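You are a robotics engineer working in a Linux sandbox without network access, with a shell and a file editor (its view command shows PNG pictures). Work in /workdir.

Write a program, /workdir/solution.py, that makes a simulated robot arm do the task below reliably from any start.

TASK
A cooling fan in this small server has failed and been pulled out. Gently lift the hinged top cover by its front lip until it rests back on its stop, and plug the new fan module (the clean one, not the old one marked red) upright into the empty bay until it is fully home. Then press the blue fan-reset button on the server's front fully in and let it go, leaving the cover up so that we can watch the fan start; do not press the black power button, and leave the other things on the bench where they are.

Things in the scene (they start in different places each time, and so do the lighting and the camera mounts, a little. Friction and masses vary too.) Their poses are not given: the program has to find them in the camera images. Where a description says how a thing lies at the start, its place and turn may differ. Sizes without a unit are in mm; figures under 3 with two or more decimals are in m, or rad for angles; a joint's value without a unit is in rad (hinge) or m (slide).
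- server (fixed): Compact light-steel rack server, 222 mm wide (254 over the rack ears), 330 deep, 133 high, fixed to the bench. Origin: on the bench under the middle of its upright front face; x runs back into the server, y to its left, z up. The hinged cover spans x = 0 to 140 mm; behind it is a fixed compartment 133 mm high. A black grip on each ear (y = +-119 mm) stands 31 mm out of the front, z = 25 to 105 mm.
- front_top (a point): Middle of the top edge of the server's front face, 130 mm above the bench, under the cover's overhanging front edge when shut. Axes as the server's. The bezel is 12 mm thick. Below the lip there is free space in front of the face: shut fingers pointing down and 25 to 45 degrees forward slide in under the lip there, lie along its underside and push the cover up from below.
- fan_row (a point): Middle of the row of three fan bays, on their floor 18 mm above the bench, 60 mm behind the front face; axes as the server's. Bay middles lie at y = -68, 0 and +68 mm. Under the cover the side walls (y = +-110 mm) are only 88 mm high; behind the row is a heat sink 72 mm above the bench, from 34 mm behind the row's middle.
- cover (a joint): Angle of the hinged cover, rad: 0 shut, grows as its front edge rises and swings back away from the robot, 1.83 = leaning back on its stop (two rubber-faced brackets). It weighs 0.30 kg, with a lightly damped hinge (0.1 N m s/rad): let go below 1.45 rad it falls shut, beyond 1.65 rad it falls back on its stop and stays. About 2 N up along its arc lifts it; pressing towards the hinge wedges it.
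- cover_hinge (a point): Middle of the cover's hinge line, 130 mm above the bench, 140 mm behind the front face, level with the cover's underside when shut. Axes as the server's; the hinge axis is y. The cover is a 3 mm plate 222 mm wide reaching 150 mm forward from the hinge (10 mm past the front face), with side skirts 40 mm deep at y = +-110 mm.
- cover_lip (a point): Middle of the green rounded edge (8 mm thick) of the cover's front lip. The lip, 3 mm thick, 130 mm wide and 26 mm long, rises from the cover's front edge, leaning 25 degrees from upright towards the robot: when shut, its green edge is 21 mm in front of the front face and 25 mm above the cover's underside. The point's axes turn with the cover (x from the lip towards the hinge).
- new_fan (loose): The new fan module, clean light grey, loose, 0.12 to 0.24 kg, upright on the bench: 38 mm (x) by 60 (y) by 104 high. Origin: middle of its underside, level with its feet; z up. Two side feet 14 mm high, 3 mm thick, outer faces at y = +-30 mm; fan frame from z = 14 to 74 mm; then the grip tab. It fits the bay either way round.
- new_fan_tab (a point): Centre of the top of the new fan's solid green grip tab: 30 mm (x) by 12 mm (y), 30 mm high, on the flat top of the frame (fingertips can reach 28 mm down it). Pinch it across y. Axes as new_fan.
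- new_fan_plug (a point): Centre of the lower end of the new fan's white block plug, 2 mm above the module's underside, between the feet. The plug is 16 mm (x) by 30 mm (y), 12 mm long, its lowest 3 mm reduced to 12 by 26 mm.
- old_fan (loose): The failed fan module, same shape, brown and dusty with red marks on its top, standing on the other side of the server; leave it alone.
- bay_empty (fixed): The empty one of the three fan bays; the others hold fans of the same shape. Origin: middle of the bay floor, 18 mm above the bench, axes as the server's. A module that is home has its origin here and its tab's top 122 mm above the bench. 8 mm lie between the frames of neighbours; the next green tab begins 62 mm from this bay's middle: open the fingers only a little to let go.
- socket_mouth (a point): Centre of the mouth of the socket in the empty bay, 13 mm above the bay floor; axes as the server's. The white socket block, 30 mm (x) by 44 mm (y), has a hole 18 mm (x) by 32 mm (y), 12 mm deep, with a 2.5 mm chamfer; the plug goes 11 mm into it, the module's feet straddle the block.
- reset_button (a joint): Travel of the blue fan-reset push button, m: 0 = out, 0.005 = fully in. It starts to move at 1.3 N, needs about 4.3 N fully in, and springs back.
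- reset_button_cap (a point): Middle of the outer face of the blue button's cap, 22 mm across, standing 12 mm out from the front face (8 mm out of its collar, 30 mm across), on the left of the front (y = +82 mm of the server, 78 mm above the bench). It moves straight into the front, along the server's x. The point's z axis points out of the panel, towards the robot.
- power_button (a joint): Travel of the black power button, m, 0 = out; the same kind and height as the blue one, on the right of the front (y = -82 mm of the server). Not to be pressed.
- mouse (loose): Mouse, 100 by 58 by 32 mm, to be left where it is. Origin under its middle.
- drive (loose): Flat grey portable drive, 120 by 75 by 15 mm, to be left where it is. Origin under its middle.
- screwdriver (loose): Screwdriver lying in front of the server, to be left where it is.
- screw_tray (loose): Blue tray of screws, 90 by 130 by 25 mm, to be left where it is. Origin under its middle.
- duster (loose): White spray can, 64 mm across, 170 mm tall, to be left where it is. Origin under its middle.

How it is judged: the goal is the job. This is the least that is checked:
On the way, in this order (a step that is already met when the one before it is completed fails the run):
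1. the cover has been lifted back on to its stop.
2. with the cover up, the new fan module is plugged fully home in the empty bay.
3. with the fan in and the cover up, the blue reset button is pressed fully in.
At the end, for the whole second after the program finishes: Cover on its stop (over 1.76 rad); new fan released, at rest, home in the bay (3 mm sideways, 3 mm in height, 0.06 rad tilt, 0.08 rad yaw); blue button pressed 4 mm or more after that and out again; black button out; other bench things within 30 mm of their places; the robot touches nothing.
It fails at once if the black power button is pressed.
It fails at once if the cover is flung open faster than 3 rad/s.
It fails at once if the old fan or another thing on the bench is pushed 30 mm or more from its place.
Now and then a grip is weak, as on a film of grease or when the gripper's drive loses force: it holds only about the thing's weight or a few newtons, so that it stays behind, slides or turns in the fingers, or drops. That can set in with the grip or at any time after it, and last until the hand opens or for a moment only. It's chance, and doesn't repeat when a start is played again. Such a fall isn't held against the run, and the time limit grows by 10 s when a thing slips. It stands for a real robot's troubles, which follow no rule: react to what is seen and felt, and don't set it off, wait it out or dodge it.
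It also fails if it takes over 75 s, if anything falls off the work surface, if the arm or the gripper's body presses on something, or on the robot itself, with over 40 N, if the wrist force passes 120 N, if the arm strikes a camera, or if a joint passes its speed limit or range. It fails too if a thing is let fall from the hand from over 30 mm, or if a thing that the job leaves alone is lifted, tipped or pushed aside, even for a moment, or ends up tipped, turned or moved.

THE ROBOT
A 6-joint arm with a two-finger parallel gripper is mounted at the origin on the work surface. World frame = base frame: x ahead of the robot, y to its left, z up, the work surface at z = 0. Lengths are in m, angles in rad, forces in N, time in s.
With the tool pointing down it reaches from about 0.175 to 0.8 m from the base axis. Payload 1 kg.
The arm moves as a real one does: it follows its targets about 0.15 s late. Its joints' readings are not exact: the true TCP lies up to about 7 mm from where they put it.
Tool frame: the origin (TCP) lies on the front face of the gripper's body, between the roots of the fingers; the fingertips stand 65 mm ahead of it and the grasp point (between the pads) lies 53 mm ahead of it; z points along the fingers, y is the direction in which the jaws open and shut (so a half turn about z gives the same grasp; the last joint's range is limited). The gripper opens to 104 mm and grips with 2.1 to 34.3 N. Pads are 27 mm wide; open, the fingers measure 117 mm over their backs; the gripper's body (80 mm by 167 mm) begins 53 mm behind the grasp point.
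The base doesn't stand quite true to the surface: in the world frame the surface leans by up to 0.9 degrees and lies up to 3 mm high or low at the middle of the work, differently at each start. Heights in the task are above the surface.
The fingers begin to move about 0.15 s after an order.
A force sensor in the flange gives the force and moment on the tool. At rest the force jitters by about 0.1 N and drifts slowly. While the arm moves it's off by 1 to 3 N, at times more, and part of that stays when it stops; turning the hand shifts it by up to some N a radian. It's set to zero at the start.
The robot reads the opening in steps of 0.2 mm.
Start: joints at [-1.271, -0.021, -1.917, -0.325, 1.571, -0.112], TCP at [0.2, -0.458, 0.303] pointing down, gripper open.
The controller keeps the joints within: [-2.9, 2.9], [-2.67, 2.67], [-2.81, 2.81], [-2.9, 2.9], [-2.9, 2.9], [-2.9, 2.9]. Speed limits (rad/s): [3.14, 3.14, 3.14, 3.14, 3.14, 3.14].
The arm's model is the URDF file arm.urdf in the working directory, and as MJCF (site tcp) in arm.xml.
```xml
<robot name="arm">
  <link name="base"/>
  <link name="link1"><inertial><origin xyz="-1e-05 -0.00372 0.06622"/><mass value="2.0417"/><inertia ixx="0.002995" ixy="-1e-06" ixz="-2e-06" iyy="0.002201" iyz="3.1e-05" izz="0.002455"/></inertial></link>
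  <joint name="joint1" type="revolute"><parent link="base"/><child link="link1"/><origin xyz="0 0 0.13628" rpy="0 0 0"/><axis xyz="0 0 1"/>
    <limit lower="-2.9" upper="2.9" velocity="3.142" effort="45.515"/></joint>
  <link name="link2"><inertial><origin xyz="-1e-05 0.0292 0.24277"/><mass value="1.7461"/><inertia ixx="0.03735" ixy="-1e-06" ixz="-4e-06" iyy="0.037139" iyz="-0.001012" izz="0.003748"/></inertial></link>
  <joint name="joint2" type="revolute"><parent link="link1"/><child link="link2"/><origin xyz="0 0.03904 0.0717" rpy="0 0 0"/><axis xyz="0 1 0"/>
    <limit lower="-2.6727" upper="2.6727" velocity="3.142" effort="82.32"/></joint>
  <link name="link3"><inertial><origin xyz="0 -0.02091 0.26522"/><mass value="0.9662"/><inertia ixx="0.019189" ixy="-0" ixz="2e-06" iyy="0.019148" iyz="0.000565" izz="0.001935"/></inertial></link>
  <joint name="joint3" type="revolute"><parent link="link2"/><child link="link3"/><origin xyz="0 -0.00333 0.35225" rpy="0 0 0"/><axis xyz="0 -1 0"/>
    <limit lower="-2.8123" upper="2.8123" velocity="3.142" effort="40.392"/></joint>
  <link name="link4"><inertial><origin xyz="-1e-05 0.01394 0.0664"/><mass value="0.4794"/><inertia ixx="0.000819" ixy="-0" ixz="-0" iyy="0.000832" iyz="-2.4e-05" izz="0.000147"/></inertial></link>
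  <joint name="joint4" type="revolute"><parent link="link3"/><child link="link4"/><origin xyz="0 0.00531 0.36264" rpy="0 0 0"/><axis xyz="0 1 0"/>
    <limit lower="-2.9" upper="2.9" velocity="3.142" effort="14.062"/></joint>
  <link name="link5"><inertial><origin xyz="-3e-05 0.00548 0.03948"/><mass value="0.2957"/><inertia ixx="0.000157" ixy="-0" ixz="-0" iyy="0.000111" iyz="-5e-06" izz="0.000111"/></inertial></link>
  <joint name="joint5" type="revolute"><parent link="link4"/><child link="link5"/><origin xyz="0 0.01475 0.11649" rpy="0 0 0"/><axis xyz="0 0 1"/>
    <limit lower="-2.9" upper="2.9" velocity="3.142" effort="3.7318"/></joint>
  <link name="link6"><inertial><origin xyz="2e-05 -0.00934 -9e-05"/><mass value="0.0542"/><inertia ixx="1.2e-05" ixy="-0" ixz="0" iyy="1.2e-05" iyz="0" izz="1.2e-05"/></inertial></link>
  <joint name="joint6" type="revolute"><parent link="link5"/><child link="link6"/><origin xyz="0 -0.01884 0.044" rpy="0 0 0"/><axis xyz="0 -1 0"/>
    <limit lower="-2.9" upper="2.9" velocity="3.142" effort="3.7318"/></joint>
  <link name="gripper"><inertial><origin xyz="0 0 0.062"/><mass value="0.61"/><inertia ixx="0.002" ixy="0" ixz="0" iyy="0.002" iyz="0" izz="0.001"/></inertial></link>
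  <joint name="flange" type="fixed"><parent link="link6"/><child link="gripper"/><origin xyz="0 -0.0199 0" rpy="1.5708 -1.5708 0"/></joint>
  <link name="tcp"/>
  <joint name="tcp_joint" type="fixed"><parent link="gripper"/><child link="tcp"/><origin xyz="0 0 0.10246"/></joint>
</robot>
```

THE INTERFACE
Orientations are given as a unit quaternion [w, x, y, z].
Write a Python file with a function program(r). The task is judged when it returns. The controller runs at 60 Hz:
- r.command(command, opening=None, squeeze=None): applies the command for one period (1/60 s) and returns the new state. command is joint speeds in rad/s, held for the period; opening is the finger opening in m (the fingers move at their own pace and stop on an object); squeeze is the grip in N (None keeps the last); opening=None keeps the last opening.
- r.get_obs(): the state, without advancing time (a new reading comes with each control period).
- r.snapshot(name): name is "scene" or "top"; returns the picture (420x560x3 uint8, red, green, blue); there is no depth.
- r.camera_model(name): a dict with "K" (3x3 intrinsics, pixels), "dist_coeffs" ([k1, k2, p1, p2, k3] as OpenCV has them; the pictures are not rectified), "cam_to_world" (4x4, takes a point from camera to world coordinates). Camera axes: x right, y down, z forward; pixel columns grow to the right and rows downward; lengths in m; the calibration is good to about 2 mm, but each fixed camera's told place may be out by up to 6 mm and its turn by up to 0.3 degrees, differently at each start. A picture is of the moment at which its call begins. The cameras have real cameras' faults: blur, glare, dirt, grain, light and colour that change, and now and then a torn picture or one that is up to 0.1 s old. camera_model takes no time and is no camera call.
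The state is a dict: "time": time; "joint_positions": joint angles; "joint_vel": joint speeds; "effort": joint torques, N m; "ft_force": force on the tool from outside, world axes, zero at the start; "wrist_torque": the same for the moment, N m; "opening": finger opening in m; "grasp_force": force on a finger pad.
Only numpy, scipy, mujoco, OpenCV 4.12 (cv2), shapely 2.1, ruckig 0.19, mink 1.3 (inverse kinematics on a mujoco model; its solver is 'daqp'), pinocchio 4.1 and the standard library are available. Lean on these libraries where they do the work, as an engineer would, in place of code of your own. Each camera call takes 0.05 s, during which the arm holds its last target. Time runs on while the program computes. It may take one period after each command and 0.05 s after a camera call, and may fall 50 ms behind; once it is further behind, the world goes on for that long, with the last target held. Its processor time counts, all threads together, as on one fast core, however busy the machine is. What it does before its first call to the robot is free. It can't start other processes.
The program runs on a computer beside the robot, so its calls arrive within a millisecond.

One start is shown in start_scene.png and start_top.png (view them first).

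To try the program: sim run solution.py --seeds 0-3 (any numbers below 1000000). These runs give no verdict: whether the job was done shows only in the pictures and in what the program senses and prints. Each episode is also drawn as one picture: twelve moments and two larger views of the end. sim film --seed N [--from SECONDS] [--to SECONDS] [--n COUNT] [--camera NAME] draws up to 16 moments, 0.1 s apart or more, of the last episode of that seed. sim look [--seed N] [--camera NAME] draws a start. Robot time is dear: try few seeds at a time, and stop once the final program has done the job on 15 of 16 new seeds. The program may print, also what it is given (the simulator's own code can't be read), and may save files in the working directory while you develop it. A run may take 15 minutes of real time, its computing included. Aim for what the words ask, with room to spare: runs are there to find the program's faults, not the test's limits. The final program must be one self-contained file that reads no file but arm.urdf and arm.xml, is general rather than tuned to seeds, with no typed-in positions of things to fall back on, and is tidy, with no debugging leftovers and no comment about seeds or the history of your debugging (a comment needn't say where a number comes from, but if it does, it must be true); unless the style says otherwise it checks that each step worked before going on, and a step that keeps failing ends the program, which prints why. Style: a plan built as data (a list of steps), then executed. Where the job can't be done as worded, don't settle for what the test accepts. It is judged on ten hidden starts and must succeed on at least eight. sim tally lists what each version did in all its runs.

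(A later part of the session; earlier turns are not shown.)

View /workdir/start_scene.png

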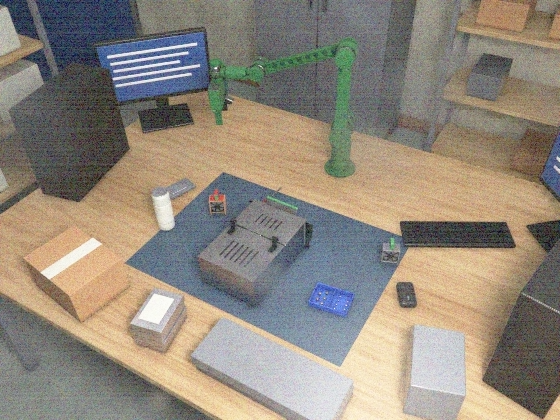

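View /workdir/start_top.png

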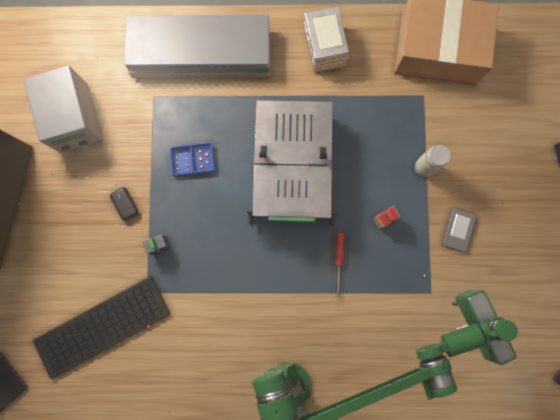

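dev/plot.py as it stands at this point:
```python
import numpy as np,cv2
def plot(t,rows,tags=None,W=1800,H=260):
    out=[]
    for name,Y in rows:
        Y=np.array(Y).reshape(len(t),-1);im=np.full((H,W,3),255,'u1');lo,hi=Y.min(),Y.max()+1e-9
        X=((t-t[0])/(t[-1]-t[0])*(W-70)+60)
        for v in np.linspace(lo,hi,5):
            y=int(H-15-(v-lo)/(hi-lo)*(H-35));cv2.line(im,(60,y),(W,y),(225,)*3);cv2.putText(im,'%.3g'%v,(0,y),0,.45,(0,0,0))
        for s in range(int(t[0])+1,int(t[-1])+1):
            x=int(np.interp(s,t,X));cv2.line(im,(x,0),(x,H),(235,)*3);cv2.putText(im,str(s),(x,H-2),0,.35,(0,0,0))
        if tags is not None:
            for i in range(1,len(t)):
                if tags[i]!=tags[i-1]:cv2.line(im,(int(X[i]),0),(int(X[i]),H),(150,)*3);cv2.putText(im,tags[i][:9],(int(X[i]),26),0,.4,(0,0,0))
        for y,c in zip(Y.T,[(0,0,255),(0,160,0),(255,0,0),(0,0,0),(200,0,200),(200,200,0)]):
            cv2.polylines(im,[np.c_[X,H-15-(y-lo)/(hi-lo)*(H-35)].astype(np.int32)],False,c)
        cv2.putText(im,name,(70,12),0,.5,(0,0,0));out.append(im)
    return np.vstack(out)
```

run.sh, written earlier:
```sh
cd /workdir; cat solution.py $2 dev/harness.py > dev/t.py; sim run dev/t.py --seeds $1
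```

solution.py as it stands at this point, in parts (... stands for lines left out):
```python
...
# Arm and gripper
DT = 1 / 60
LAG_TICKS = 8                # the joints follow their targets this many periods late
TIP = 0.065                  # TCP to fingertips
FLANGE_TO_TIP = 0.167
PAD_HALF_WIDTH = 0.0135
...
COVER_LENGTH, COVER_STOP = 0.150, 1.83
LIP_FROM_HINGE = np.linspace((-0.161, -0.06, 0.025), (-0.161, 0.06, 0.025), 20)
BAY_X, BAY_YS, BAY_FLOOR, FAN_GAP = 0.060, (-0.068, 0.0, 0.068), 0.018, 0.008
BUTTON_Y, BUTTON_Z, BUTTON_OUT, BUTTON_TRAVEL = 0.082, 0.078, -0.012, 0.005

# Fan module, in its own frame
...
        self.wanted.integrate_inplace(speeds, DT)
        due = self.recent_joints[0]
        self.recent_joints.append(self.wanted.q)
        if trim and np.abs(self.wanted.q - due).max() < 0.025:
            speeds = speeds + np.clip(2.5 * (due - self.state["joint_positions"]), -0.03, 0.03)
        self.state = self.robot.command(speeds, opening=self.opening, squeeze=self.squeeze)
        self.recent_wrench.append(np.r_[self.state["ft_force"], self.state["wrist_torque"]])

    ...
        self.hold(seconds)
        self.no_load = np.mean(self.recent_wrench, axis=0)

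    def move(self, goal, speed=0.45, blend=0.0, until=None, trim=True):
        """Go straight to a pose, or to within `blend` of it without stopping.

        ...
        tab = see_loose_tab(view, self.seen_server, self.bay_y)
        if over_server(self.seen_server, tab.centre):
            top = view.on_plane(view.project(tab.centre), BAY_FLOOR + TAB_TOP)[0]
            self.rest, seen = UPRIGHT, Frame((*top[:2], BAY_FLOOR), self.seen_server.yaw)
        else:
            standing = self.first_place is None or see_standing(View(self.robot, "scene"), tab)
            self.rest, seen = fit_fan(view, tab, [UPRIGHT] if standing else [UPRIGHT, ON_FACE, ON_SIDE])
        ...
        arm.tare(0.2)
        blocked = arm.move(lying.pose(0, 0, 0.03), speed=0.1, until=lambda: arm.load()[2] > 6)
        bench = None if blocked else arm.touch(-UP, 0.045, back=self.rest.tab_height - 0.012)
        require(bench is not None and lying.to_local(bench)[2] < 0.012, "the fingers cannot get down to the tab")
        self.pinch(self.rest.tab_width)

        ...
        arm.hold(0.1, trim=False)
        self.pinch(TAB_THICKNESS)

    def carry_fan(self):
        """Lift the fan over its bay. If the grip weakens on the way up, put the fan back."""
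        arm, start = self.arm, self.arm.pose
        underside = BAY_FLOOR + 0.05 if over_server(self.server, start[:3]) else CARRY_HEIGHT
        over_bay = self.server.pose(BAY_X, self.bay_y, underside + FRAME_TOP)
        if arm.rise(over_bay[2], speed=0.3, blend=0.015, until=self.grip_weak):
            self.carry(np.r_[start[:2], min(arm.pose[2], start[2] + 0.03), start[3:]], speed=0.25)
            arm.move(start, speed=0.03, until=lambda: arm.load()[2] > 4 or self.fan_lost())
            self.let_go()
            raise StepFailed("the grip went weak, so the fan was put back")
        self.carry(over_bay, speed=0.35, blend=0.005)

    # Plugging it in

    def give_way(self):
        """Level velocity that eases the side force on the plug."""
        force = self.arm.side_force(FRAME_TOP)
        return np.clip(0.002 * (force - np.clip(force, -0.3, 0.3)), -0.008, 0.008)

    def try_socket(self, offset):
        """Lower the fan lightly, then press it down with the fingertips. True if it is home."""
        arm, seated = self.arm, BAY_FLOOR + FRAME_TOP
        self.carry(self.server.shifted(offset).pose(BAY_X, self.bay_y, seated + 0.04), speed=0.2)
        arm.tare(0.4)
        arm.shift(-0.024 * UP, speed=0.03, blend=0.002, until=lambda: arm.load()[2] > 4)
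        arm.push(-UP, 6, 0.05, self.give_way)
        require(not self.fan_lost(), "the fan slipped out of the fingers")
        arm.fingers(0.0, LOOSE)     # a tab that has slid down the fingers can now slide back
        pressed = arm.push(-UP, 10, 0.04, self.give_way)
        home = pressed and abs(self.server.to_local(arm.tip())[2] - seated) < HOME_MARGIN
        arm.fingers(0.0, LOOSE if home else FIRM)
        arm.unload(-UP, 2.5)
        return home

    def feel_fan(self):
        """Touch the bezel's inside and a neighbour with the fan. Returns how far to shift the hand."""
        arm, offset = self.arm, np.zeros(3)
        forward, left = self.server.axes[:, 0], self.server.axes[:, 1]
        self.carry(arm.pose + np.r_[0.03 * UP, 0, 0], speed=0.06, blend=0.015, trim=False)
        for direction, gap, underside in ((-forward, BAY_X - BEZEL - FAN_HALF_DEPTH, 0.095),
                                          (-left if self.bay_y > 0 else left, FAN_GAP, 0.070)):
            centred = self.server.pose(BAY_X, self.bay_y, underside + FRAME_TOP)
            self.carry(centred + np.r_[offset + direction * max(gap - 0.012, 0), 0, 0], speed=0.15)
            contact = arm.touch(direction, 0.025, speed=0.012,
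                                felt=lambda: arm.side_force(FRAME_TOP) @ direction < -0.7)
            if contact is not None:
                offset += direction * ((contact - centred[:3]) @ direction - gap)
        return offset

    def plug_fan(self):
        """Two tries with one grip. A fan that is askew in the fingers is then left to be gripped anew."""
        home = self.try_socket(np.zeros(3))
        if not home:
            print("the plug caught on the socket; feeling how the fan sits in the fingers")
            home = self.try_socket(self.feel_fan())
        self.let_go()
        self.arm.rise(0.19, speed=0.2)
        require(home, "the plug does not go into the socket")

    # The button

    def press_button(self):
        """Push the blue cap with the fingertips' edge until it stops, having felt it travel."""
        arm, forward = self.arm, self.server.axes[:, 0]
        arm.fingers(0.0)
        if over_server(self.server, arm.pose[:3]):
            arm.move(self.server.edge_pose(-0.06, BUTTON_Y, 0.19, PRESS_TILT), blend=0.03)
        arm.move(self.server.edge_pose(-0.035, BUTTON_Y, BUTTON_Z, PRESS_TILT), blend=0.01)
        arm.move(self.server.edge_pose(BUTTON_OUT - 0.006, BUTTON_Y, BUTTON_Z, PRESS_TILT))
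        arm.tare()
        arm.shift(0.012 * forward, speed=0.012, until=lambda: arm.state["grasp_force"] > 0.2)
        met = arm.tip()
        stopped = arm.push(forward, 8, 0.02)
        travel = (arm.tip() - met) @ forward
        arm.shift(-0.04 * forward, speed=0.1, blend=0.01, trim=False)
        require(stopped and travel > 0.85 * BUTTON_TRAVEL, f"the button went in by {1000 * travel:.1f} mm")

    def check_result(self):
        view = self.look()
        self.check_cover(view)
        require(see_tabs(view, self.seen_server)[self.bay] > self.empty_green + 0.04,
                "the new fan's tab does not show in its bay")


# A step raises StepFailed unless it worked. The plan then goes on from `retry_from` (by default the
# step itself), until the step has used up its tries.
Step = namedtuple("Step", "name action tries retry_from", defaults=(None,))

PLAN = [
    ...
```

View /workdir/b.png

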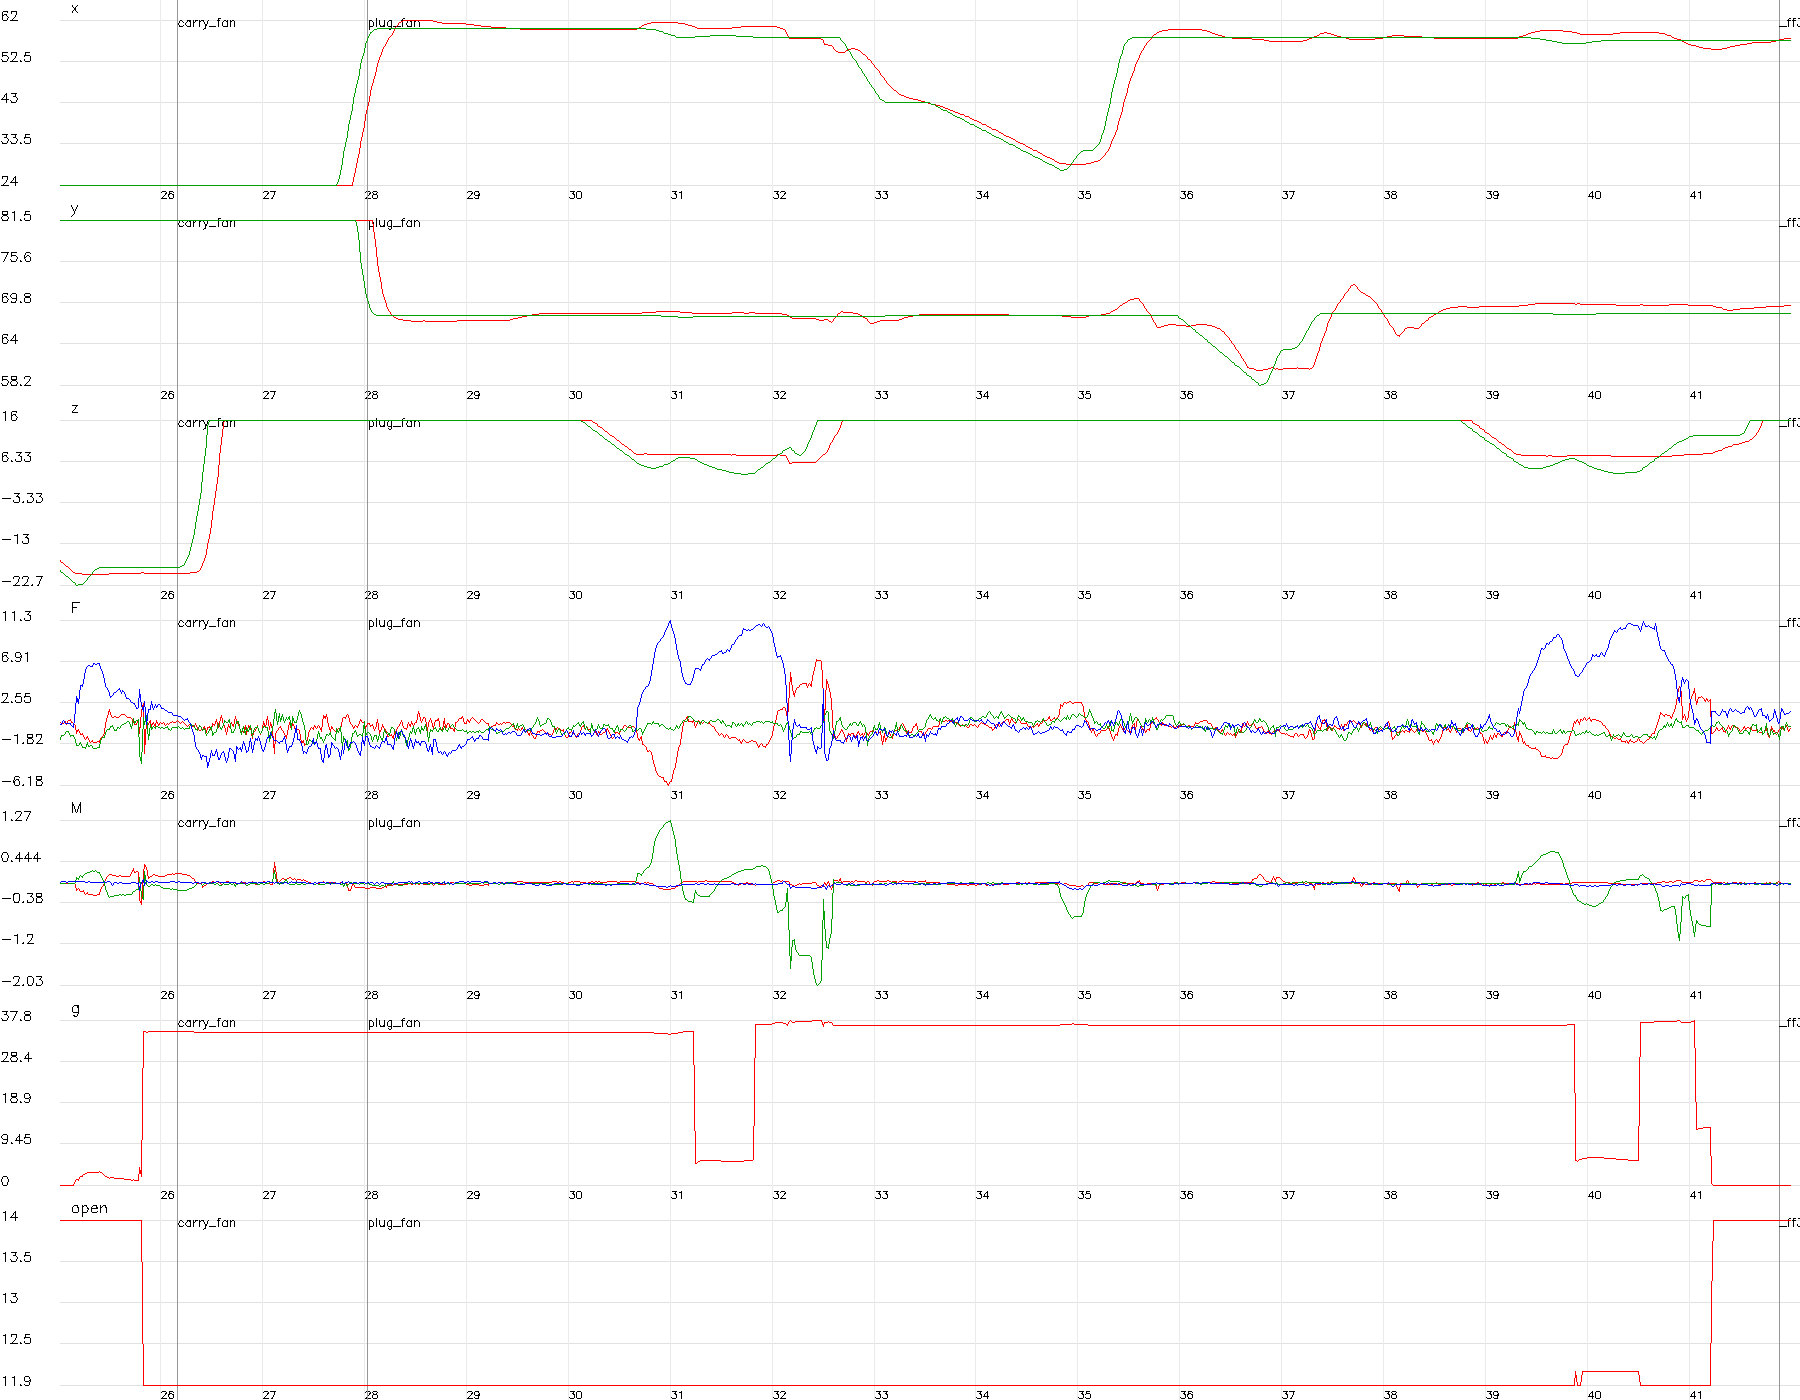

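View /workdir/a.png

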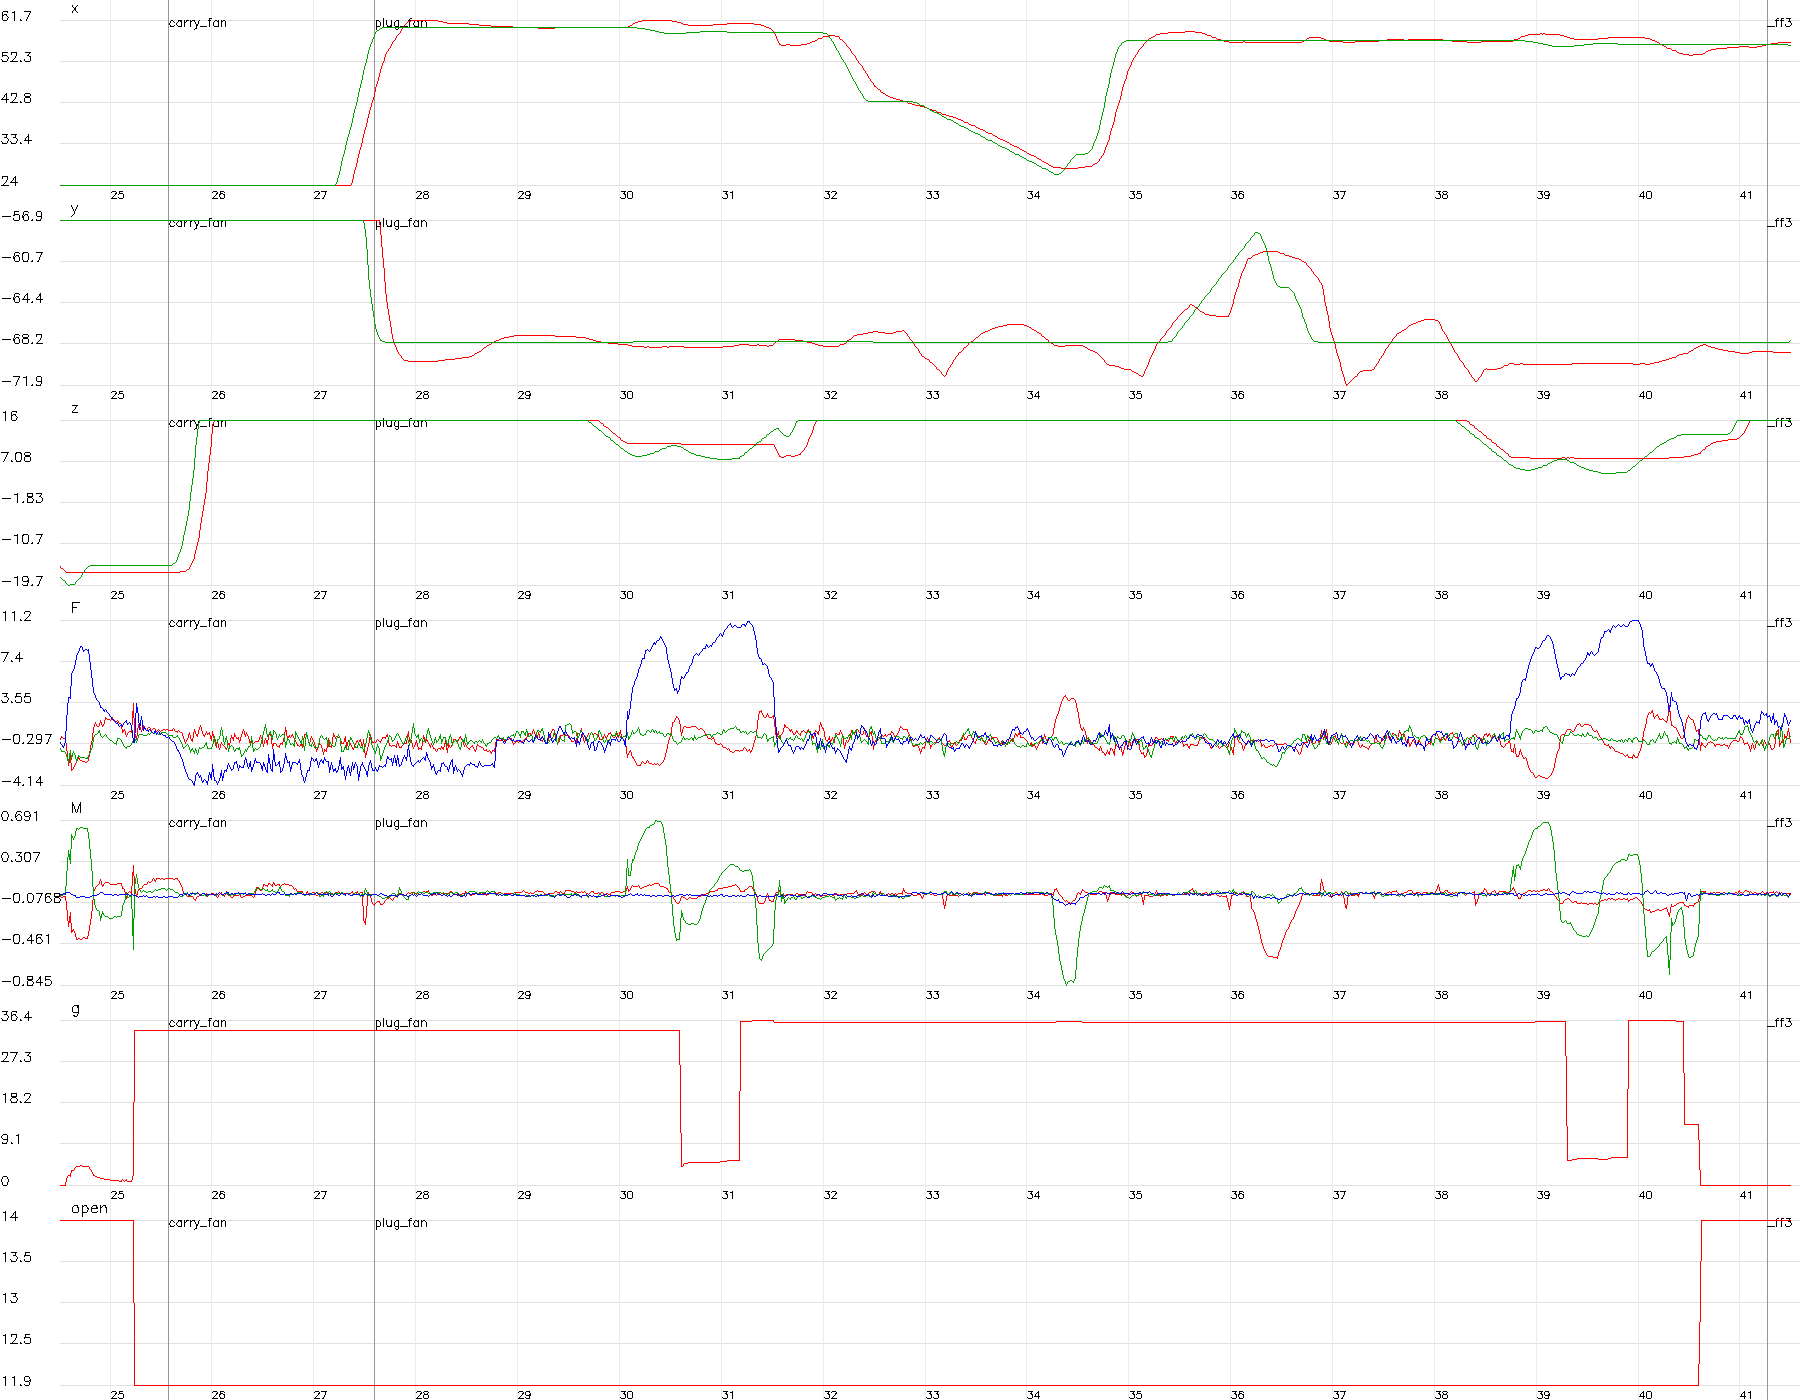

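```bash
cd /workdir; cat > dev/p3.py <<'E'
import sys;sys.path[:0]=['dev','.']
from plot import *;import pickle
from solution import *
d=pickle.load(open('data/r%s.pkl'%sys.argv[1],'rb'));log=d['log'];A=np.array([l[1:] for l in log])
class Ideal:
    def get_obs(s):return dict(joint_positions=A[0,17:],ft_force=np.zeros(3),wrist_torque=np.zeros(3))
    def command(s,v,**k):return s.get_obs()
a=Arm(Ideal());W=[]
for r in A:a.tick(r[1:6],False);W.append(a.wanted.q)
W=np.array(W);E=(np.roll(W,8,0)-A[:,17:])*1e3;k=(A[:,0]>float(sys.argv[2]))&(A[:,0]<float(sys.argv[3]))
rows=[('j%d err mrad / wanted vel'%(i+1),np.c_[np.clip(E[k,i],-15,15),np.clip(np.gradient(W[:,i])[k]*60*100,-5,5)]) for i in range(6)]+[('M',A[k,12:15])]
cv2.imwrite('a.png',plot(A[k,0],rows,[l[0] for l,z in zip(log,k) if z],H=210))
E
python dev/p3.py 3438 20 42
```

View /workdir/a.png

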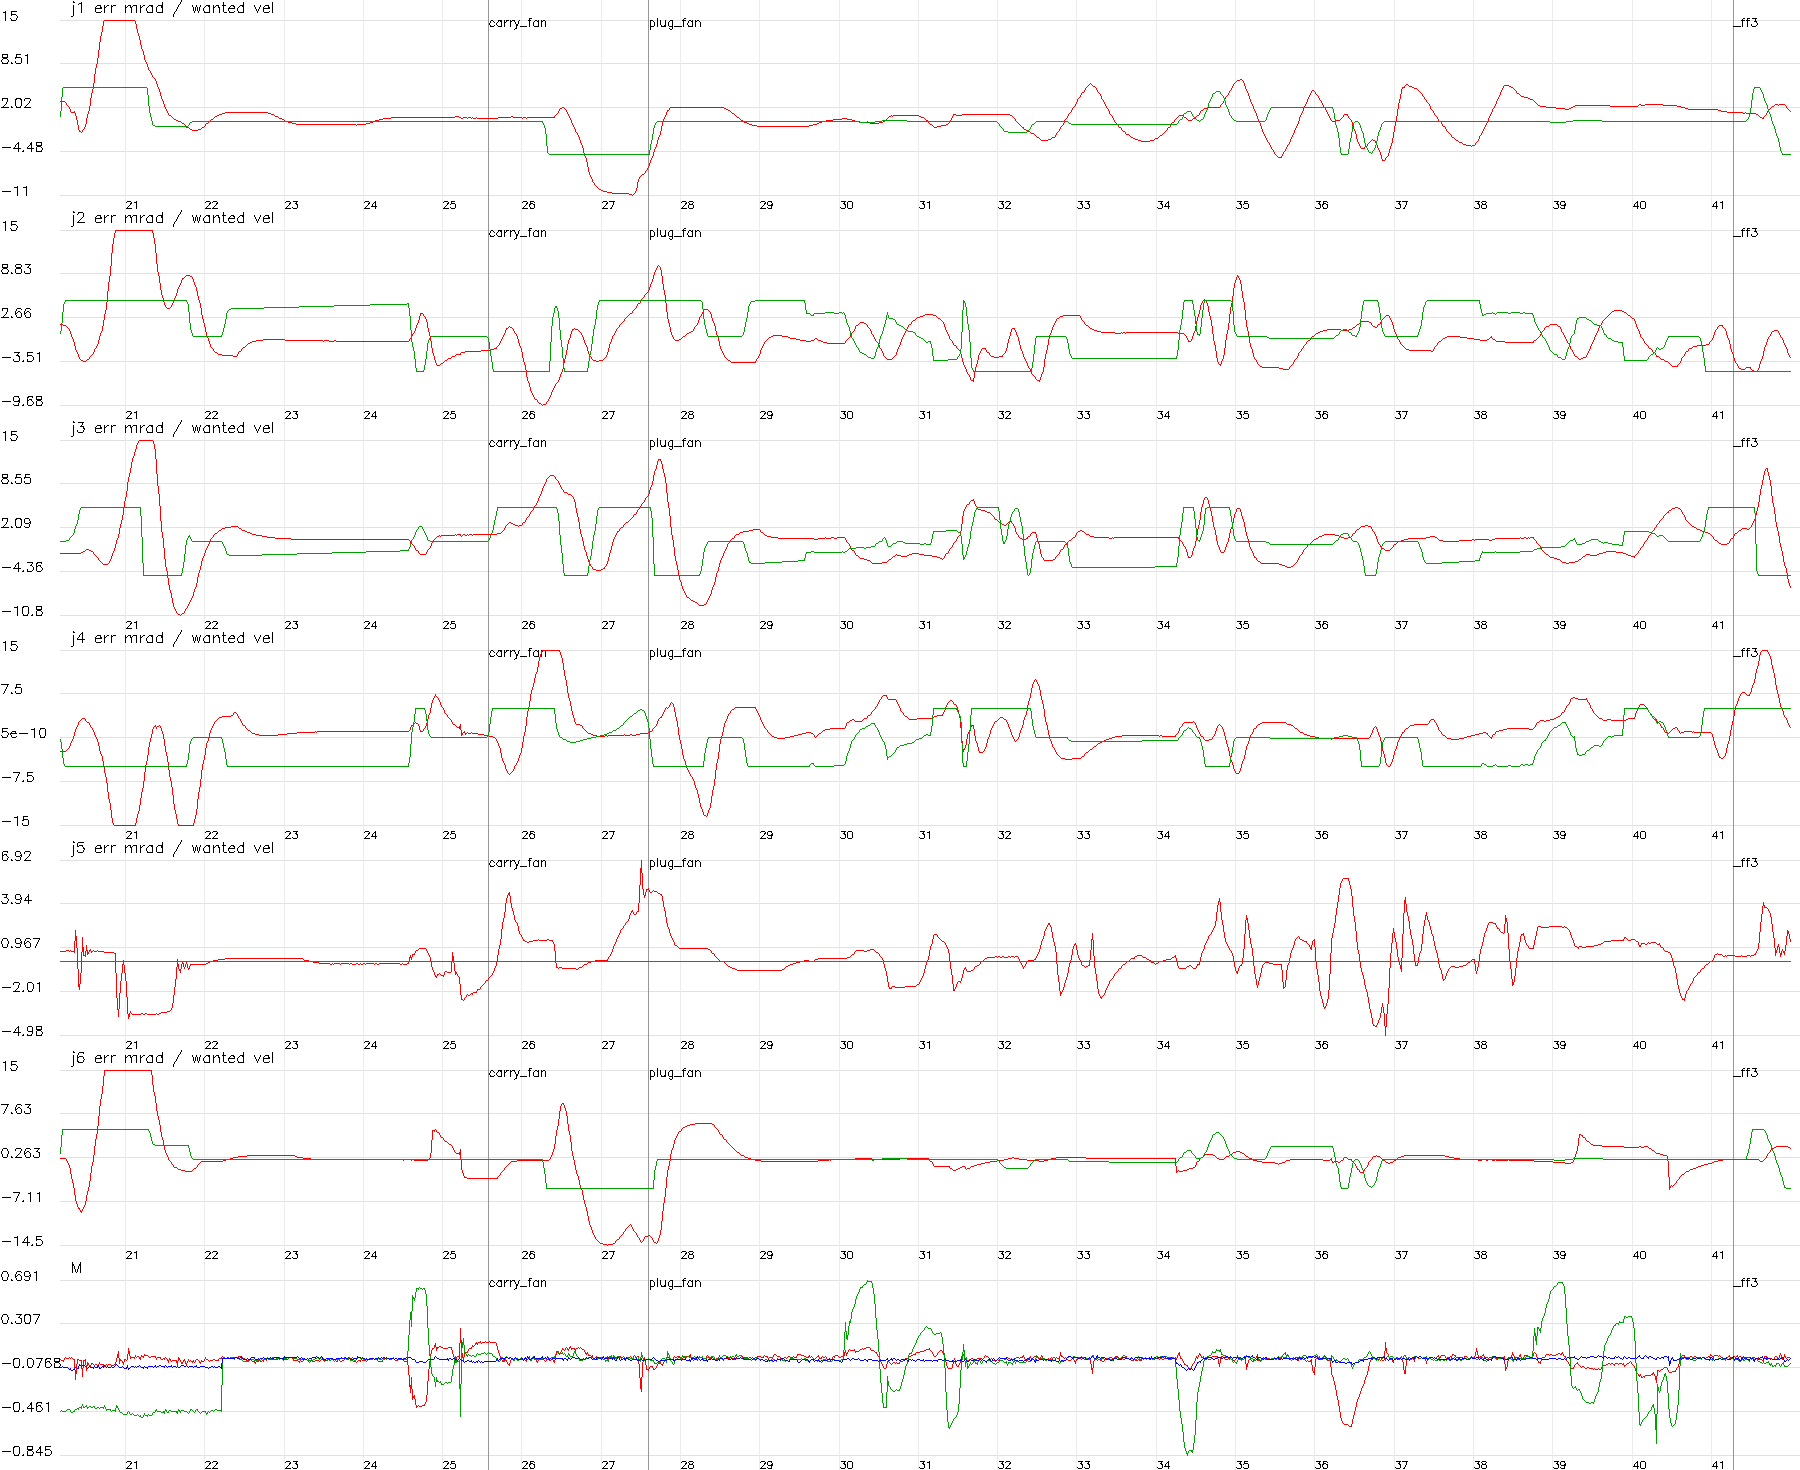

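```bash
cd /workdir; python - <<'E'
s=open('solution.py').read()
def R(a,b):
    global s
    assert s.count(a)==1,a
    s=s.replace(a,b)
def rep(a,b,new):
    global s
    i=s.index(a);j=s.index(b,i);s=s[:i]+new+s[j:]
R('''TIP = 0.065 ''','''TRIM_RATES = np.array([0.004, 0.03, 0.03, 0.03, 0.006, 0.02])   # slow where a joint floats in its play
TIP = 0.065 ''')
R('''        if trim and np.abs(self.wanted.q - due).max() < 0.025:
            speeds = speeds + np.clip(2.5 * (due - self.state["joint_positions"]), -0.03, 0.03)
''','''        if trim:
            slow = np.abs(self.wanted.q - due) < 0.025
            speeds = speeds + slow * np.clip(2.5 * (due - self.state["joint_positions"]), -TRIM_RATES, TRIM_RATES)
''')
R('''    def move(self, goal''','''    def settle(self, tolerance=0.0006, seconds=2.0):
        """Wait until the fingertips keep within a level `tolerance` of their target."""
        errors = deque([np.inf], maxlen=12)
        for _ in range(round(seconds / DT)):
            self.hold(DT)
            errors.append(np.linalg.norm((self.tip() - self.pose[:3])[:2]))
            if max(errors) < tolerance:
                return

    def move(self, goal''')
R('''            self.rest, seen = UPRIGHT, Frame((*top[:2], BAY_FLOOR), self.seen_server.yaw)
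''','''            x, y, _ = self.seen_server.to_local(top)
            place = self.seen_server.to_world((min(x, SKIRT_CLEAR_X), y, BAY_FLOOR))
            self.rest, seen = UPRIGHT, Frame(place, self.seen_server.yaw)
''')
R('''BUTTON_Y, BUTTON_Z,''','''SKIRT_CLEAR_X = 0.078        # any further back, the gripper's body meets the raised cover's skirts
BUTTON_Y, BUTTON_Z,''')
R('''        require(bench is not None and lying.to_local(bench)[2] < 0.012, "the fingers cannot get down to the tab")''','''        require(bench is not None and lying.to_local(bench)[2] < 0.012, "the fingers cannot get to the tab")''')
rep('    def carry_fan','    # The button','''    def carry_fan(self):
        """Lift the fan and take it over its bay, unless the grip weakens or is askew."""
        arm, start = self.arm, self.arm.pose
        if over_server(self.server, start[:3]) and abs(self.server.to_local(start[:3])[0] - BAY_X) > 0.012:
            self.return_to_bench()
            raise StepFailed("it leant in its bay, so it was stood on the bench to be gripped straight")
        over_bay = self.server.pose(BAY_X - 0.012, self.bay_y, CARRY_HEIGHT + FRAME_TOP)
        if arm.rise(over_bay[2], speed=0.3, blend=0.015, until=self.grip_weak):
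            self.put_down(start)
            raise StepFailed("the grip went weak, so the fan was put back")
        self.carry(over_bay, speed=0.35, blend=0.005)

    # Setting it down and plugging it in

    def give_way(self):
        """Level velocity that eases the side force on the fan's lower end."""
        force = self.arm.side_force(FRAME_TOP)
        return np.clip(0.002 * (force - np.clip(force, -0.3, 0.3)), -0.008, 0.008)

    def press_down(self):
        """Lower the fan lightly, then loosen the grip and press on its frame with the fingertips.

        That undoes any sliding of the tab in the fingers. Returns the fingertips' place.
        """
        arm = self.arm
        arm.push(-UP, 6, 0.05, self.give_way)
        require(not self.fan_lost(), "the fan slipped out of the fingers")
        arm.fingers(0.0, LOOSE)
        arm.push(-UP, 10, 0.04, self.give_way)
        return arm.tip()

    def put_down(self, standing):
        """Stand the fan down and let go; `standing` is the hand's pose once it is down."""
        self.carry(np.r_[standing[:2], min(self.arm.pose[2], standing[2] + 0.025), standing[3:]], speed=0.25)
        self.arm.tare(0.25)
        self.press_down()
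        self.arm.unload(-UP, 2.5)
        self.let_go()

    def return_to_bench(self):
        above = self.first_place.pose(0, 0, CARRY_HEIGHT + FRAME_TOP + 0.01)
        self.carry(np.r_[self.arm.pose[:2], above[2], self.arm.pose[3:]], speed=0.2, blend=0.015)
        self.carry(above, speed=0.35, blend=0.01)
        self.put_down(self.first_place.pose(0, 0, FRAME_TOP))

    def feel_gap(self, direction, gap, underside):
        """Touch what stands `gap` from the bay with the fan's lower end, at this height.

        Returns how far the hand must shift along `direction` to make up for how the fan sits in it.
        """
        arm = self.arm
        centred = self.server.pose(BAY_X, self.bay_y, underside + FRAME_TOP)
        self.carry(centred + np.r_[direction * max(gap - 0.014, 0), 0, 0], speed=0.15)
        contact = arm.touch(direction, 0.025, speed=0.012,
                            felt=lambda: arm.side_force(FRAME_TOP) @ direction < -0.7 or self.fan_lost())
        require(not self.fan_lost(), "the fan slipped out of the fingers")
        return np.zeros(3) if contact is None else direction * ((contact - centred[:3]) @ direction - gap)

    def try_socket(self, offset):
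        """Lower the plug into the socket. True if the fan is home, else it is lifted clear again."""
        arm, seated = self.arm, BAY_FLOOR + FRAME_TOP
        self.carry(self.server.shifted(offset).pose(BAY_X, self.bay_y, seated + 0.04), speed=0.2)
        arm.settle()
        arm.tare(0.15)
        arm.shift(-0.026 * UP, speed=0.03, blend=0.002, until=lambda: arm.load()[2] > 4)
        home = abs(self.server.to_local(self.press_down())[2] - seated) < HOME_MARGIN
        arm.fingers(0.0, LOOSE if home else FIRM)
        arm.unload(-UP, 2.5)
        if not home:
            self.carry(arm.pose + np.r_[0.04 * UP, 0, 0], speed=0.06, blend=0.015, trim=False)
        return home

    def plug_fan(self):
        """Line the fan up by the bezel's inside, and if the plug then catches, by a neighbour too."""
        forward, left = self.server.axes[:, 0], self.server.axes[:, 1]
        bezel = (-forward, BAY_X - BEZEL - FAN_HALF_DEPTH, 0.110)
        neighbour = (-left if self.bay_y > 0 else left, FAN_GAP, 0.070)
        for references in ([bezel], [bezel, neighbour]):
            if self.try_socket(sum(self.feel_gap(*reference) for reference in references)):
                self.let_go()
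                self.arm.rise(0.19, speed=0.2)
                return
            print("the plug caught on the socket")
        self.return_to_bench()
        raise StepFailed("the plug does not go in, so the fan was stood on the bench to be gripped anew")

''')
open('solution.py','w').write(s)
E
awk 'length>112' solution.py; for s in 200 203 206-207; do bash dev/run.sh $s | grep -v 'done: [fhcl]\|drawn'; done; python dev/p3.py 3438 24 38
```

View /workdir/a.png

```text
        require(bench is not None and lying.to_local(bench)[2] < 0.012, "the fingers cannot get down to the tab")
seed 200: ran (41.93 s, 0.23 s of it while the program computed)
  peaks (forces smoothed over 0.04 s; joint_speed as a share of its limit): {'wrist_N': 14.07, 'joint_speed': 0.71}
  printed:
    key 2987
        fan 0 [-0.0762  0.349   0.    ] -0.32
     26.1 s  done: grip the fan
          push True 32.12 [0.0588 0.0681 0.0921] [0.5 0.2 5.7]
          push True 32.87 [0.0592 0.0682 0.0918] [-2.3  0.3 10.5]
        socket True [0. 0. 0.] [0.0557 0.0678 0.0927]
     34.2 s  done: plug the fan in
        the button went in by 5.4 mm
     38.4 s  done: press the reset button
    seen [ 0.5466  0.0121  0.     -0.0751] felt [ 0.5529  0.0129  0.0056 -0.0751] fan [ 0.503   0.3667  0.0056 -0.3188] bay 2
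1 run
seed 203: ran (50.21 s, 0.33 s of it while the program computed)
  peaks (forces smoothed over 0.04 s; joint_speed as a share of its limit): {'wrist_N': 16.31, 'joint_speed': 0.71}
  printed:
    key 3241
        fan 0 [-0.1008 -0.3177  0.    ] 0.06
     25.0 s  done: grip the fan
          push True 30.12 [0.0606 0.0676 0.1028] [ 1.5 -0.2  5.3]
          push True 31.28 [0.0611 0.0676 0.0995] [ 0.6  1.3 10.4]
        socket False [0. 0. 0.] [0.0605 0.0675 0.0997]
    the plug caught on the socket; feeling how the fan sits in the fingers
          push True 39.95 [0.0625 0.0677 0.0918] [2.4 0.8 7.3]
          push True 40.60 [0.0634 0.068  0.0915] [-1.3  1.1 12.1]
        socket True [0.0031 0.     0.    ] [0.0608 0.0673 0.0927]
     41.9 s  done: plug the fan in
        the button went in by 5.6 mm
     46.7 s  done: press the reset button
    seen [ 0.5004 -0.0077  0.     -0.0597] felt [ 0.5038 -0.0215  0.005  -0.0597] fan [ 0.3841 -0.3327  0.005   0.0558] bay 2
    weak (26.7, 23.1) (26.75, 16.7) 4
1 run
seed 206: stopped at 75.00 s: out of time (75.0 s, 0.25 s of it while the program computed)
  peaks (forces smoothed over 0.04 s; joint_speed as a share of its limit): {'wrist_N': 13.9, 'joint_speed': 0.71}
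  printed:
    key 2899
        fan 0 [-0.0608 -0.2986  0.    ] 0.17
     25.6 s  done: grip the fan
          push True 31.50 [ 0.0612 -0.0008  0.1   ] [1.6 0.  5.8]
          push True 32.18 [ 0.0628 -0.0008  0.0996] [-1.  -0.  10.2]
        socket False [0. 0. 0.] [ 0.0623 -0.0009  0.0998]
    the plug caught on the socket; feeling how the fan sits in the fingers
          push True 39.78 [ 0.0646 -0.0019  0.0999] [ 1.7 -0.7  5.1]
          push True 40.43 [ 0.065  -0.0011  0.0995] [-0.6 -0.4 11. ]
        socket False [0.0037 0.0003 0.    ] [ 0.0619 -0.0012  0.0999]
     41.8 s  could not plug the fan in: the plug does not go into the socket
        fan 0 [ 0.0941 -0.0004  0.018 ] -0.04
     49.8 s  done: grip the fan
          push True 53.92 [0.0591 0.     0.0974] [ 0.8 -0.5  4.8]
          push True 54.38 [0.0539 0.     0.0963] [-6.8  0.9  9.4]
        socket False [0. 0. 0.] [0.0532 0.0001 0.0966]
    the plug caught on the socket; feeling how the fan sits in the fingers
          push True 61.32 [ 0.0694 -0.0025  0.1027] [ 0.2 -0.   5.5]
          push True 62.03 [0.0686 0.0013 0.1012] [-1.4  0.6 10.4]
        socket False [0.0085 0.0002 0.    ] [ 0.0665 -0.0003  0.0982]
     63.0 s  could not plug the fan in: the plug does not go into the socket
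        fan 0 [ 0.0594 -0.001   0.018 ] -0.04
     71.1 s  done: grip the fan
          push True 74.78 [ 0.0595 -0.0001  0.0998] [-0.3 -0.8  7.5]
    seen [ 0.516  -0.0295  0.     -0.0417] felt [ 0.5201 -0.0359  0.0012 -0.0417] fan [ 0.5794 -0.0394  0.0192 -0.0417] bay 1
seed 207: stopped at 75.00 s: out of time (75.0 s, 0.2 s of it while the program computed)
  peaks (forces smoothed over 0.04 s; joint_speed as a share of its limit): {'wrist_N': 19.98, 'joint_speed': 0.71}
  printed:
    key 3438
        fan 0 [-0.0569  0.2753  0.    ] -0.5
     25.6 s  done: grip the fan
          push True 30.63 [ 0.0612 -0.0684  0.1029] [ 2.4 -0.4  4.6]
          push True 31.20 [ 0.0608 -0.0683  0.1027] [-1.   0.7 10.2]
        socket False [0. 0. 0.] [ 0.0569 -0.068   0.101 ]
    the plug caught on the socket; feeling how the fan sits in the fingers
          push True 39.38 [ 0.0576 -0.0701  0.0998] [0.8 0.6 6.1]
          push True 40.00 [ 0.0577 -0.0699  0.0997] [-0.9  0.  11.3]
        socket False [-0.0031 -0.      0.    ] [ 0.0549 -0.0691  0.0997]
     41.2 s  could not plug the fan in: the plug does not go into the socket
        fan 0 [ 0.0569 -0.0674  0.018 ] 0.02
     49.3 s  done: grip the fan
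          push True 52.35 [ 0.0613 -0.0676  0.1028] [ 0.5 -0.5  4.8]
          push True 52.90 [ 0.0609 -0.0675  0.1027] [-1.4 -0.  10.3]
        socket False [0. 0. 0.] [ 0.0565 -0.0671  0.1007]
    the plug caught on the socket; feeling how the fan sits in the fingers
          push True 61.08 [ 0.0578 -0.0701  0.0998] [ 0.6 -0.6  4.9]
          push True 61.65 [ 0.0581 -0.07    0.0997] [-2.5  0.4 11.3]
        socket False [-0.0033 -0.0001  0.    ] [ 0.0542 -0.0695  0.0999]
     63.0 s  could not plug the fan in: the plug does not go into the socket
        fan 0 [ 0.096  -0.0688  0.018 ] 0.02
     68.9 s  could not grip the fan: the fingers did not come down on the fan's frame
        fan 0 [ 0.0963 -0.0687  0.018 ] 0.02
    seen [0.4976 0.0149 0.     0.02  ] felt [0.5054 0.0105 0.005  0.02  ] fan [ 0.6031 -0.0563  0.023   0.02  ] bay 0
2 run
Traceback (most recent call last):
  File "<stdin>", line 32, in <module>
  File "<stdin>", line 4, in R
AssertionError: BUTTON_Y, BUTTON_Z,
```

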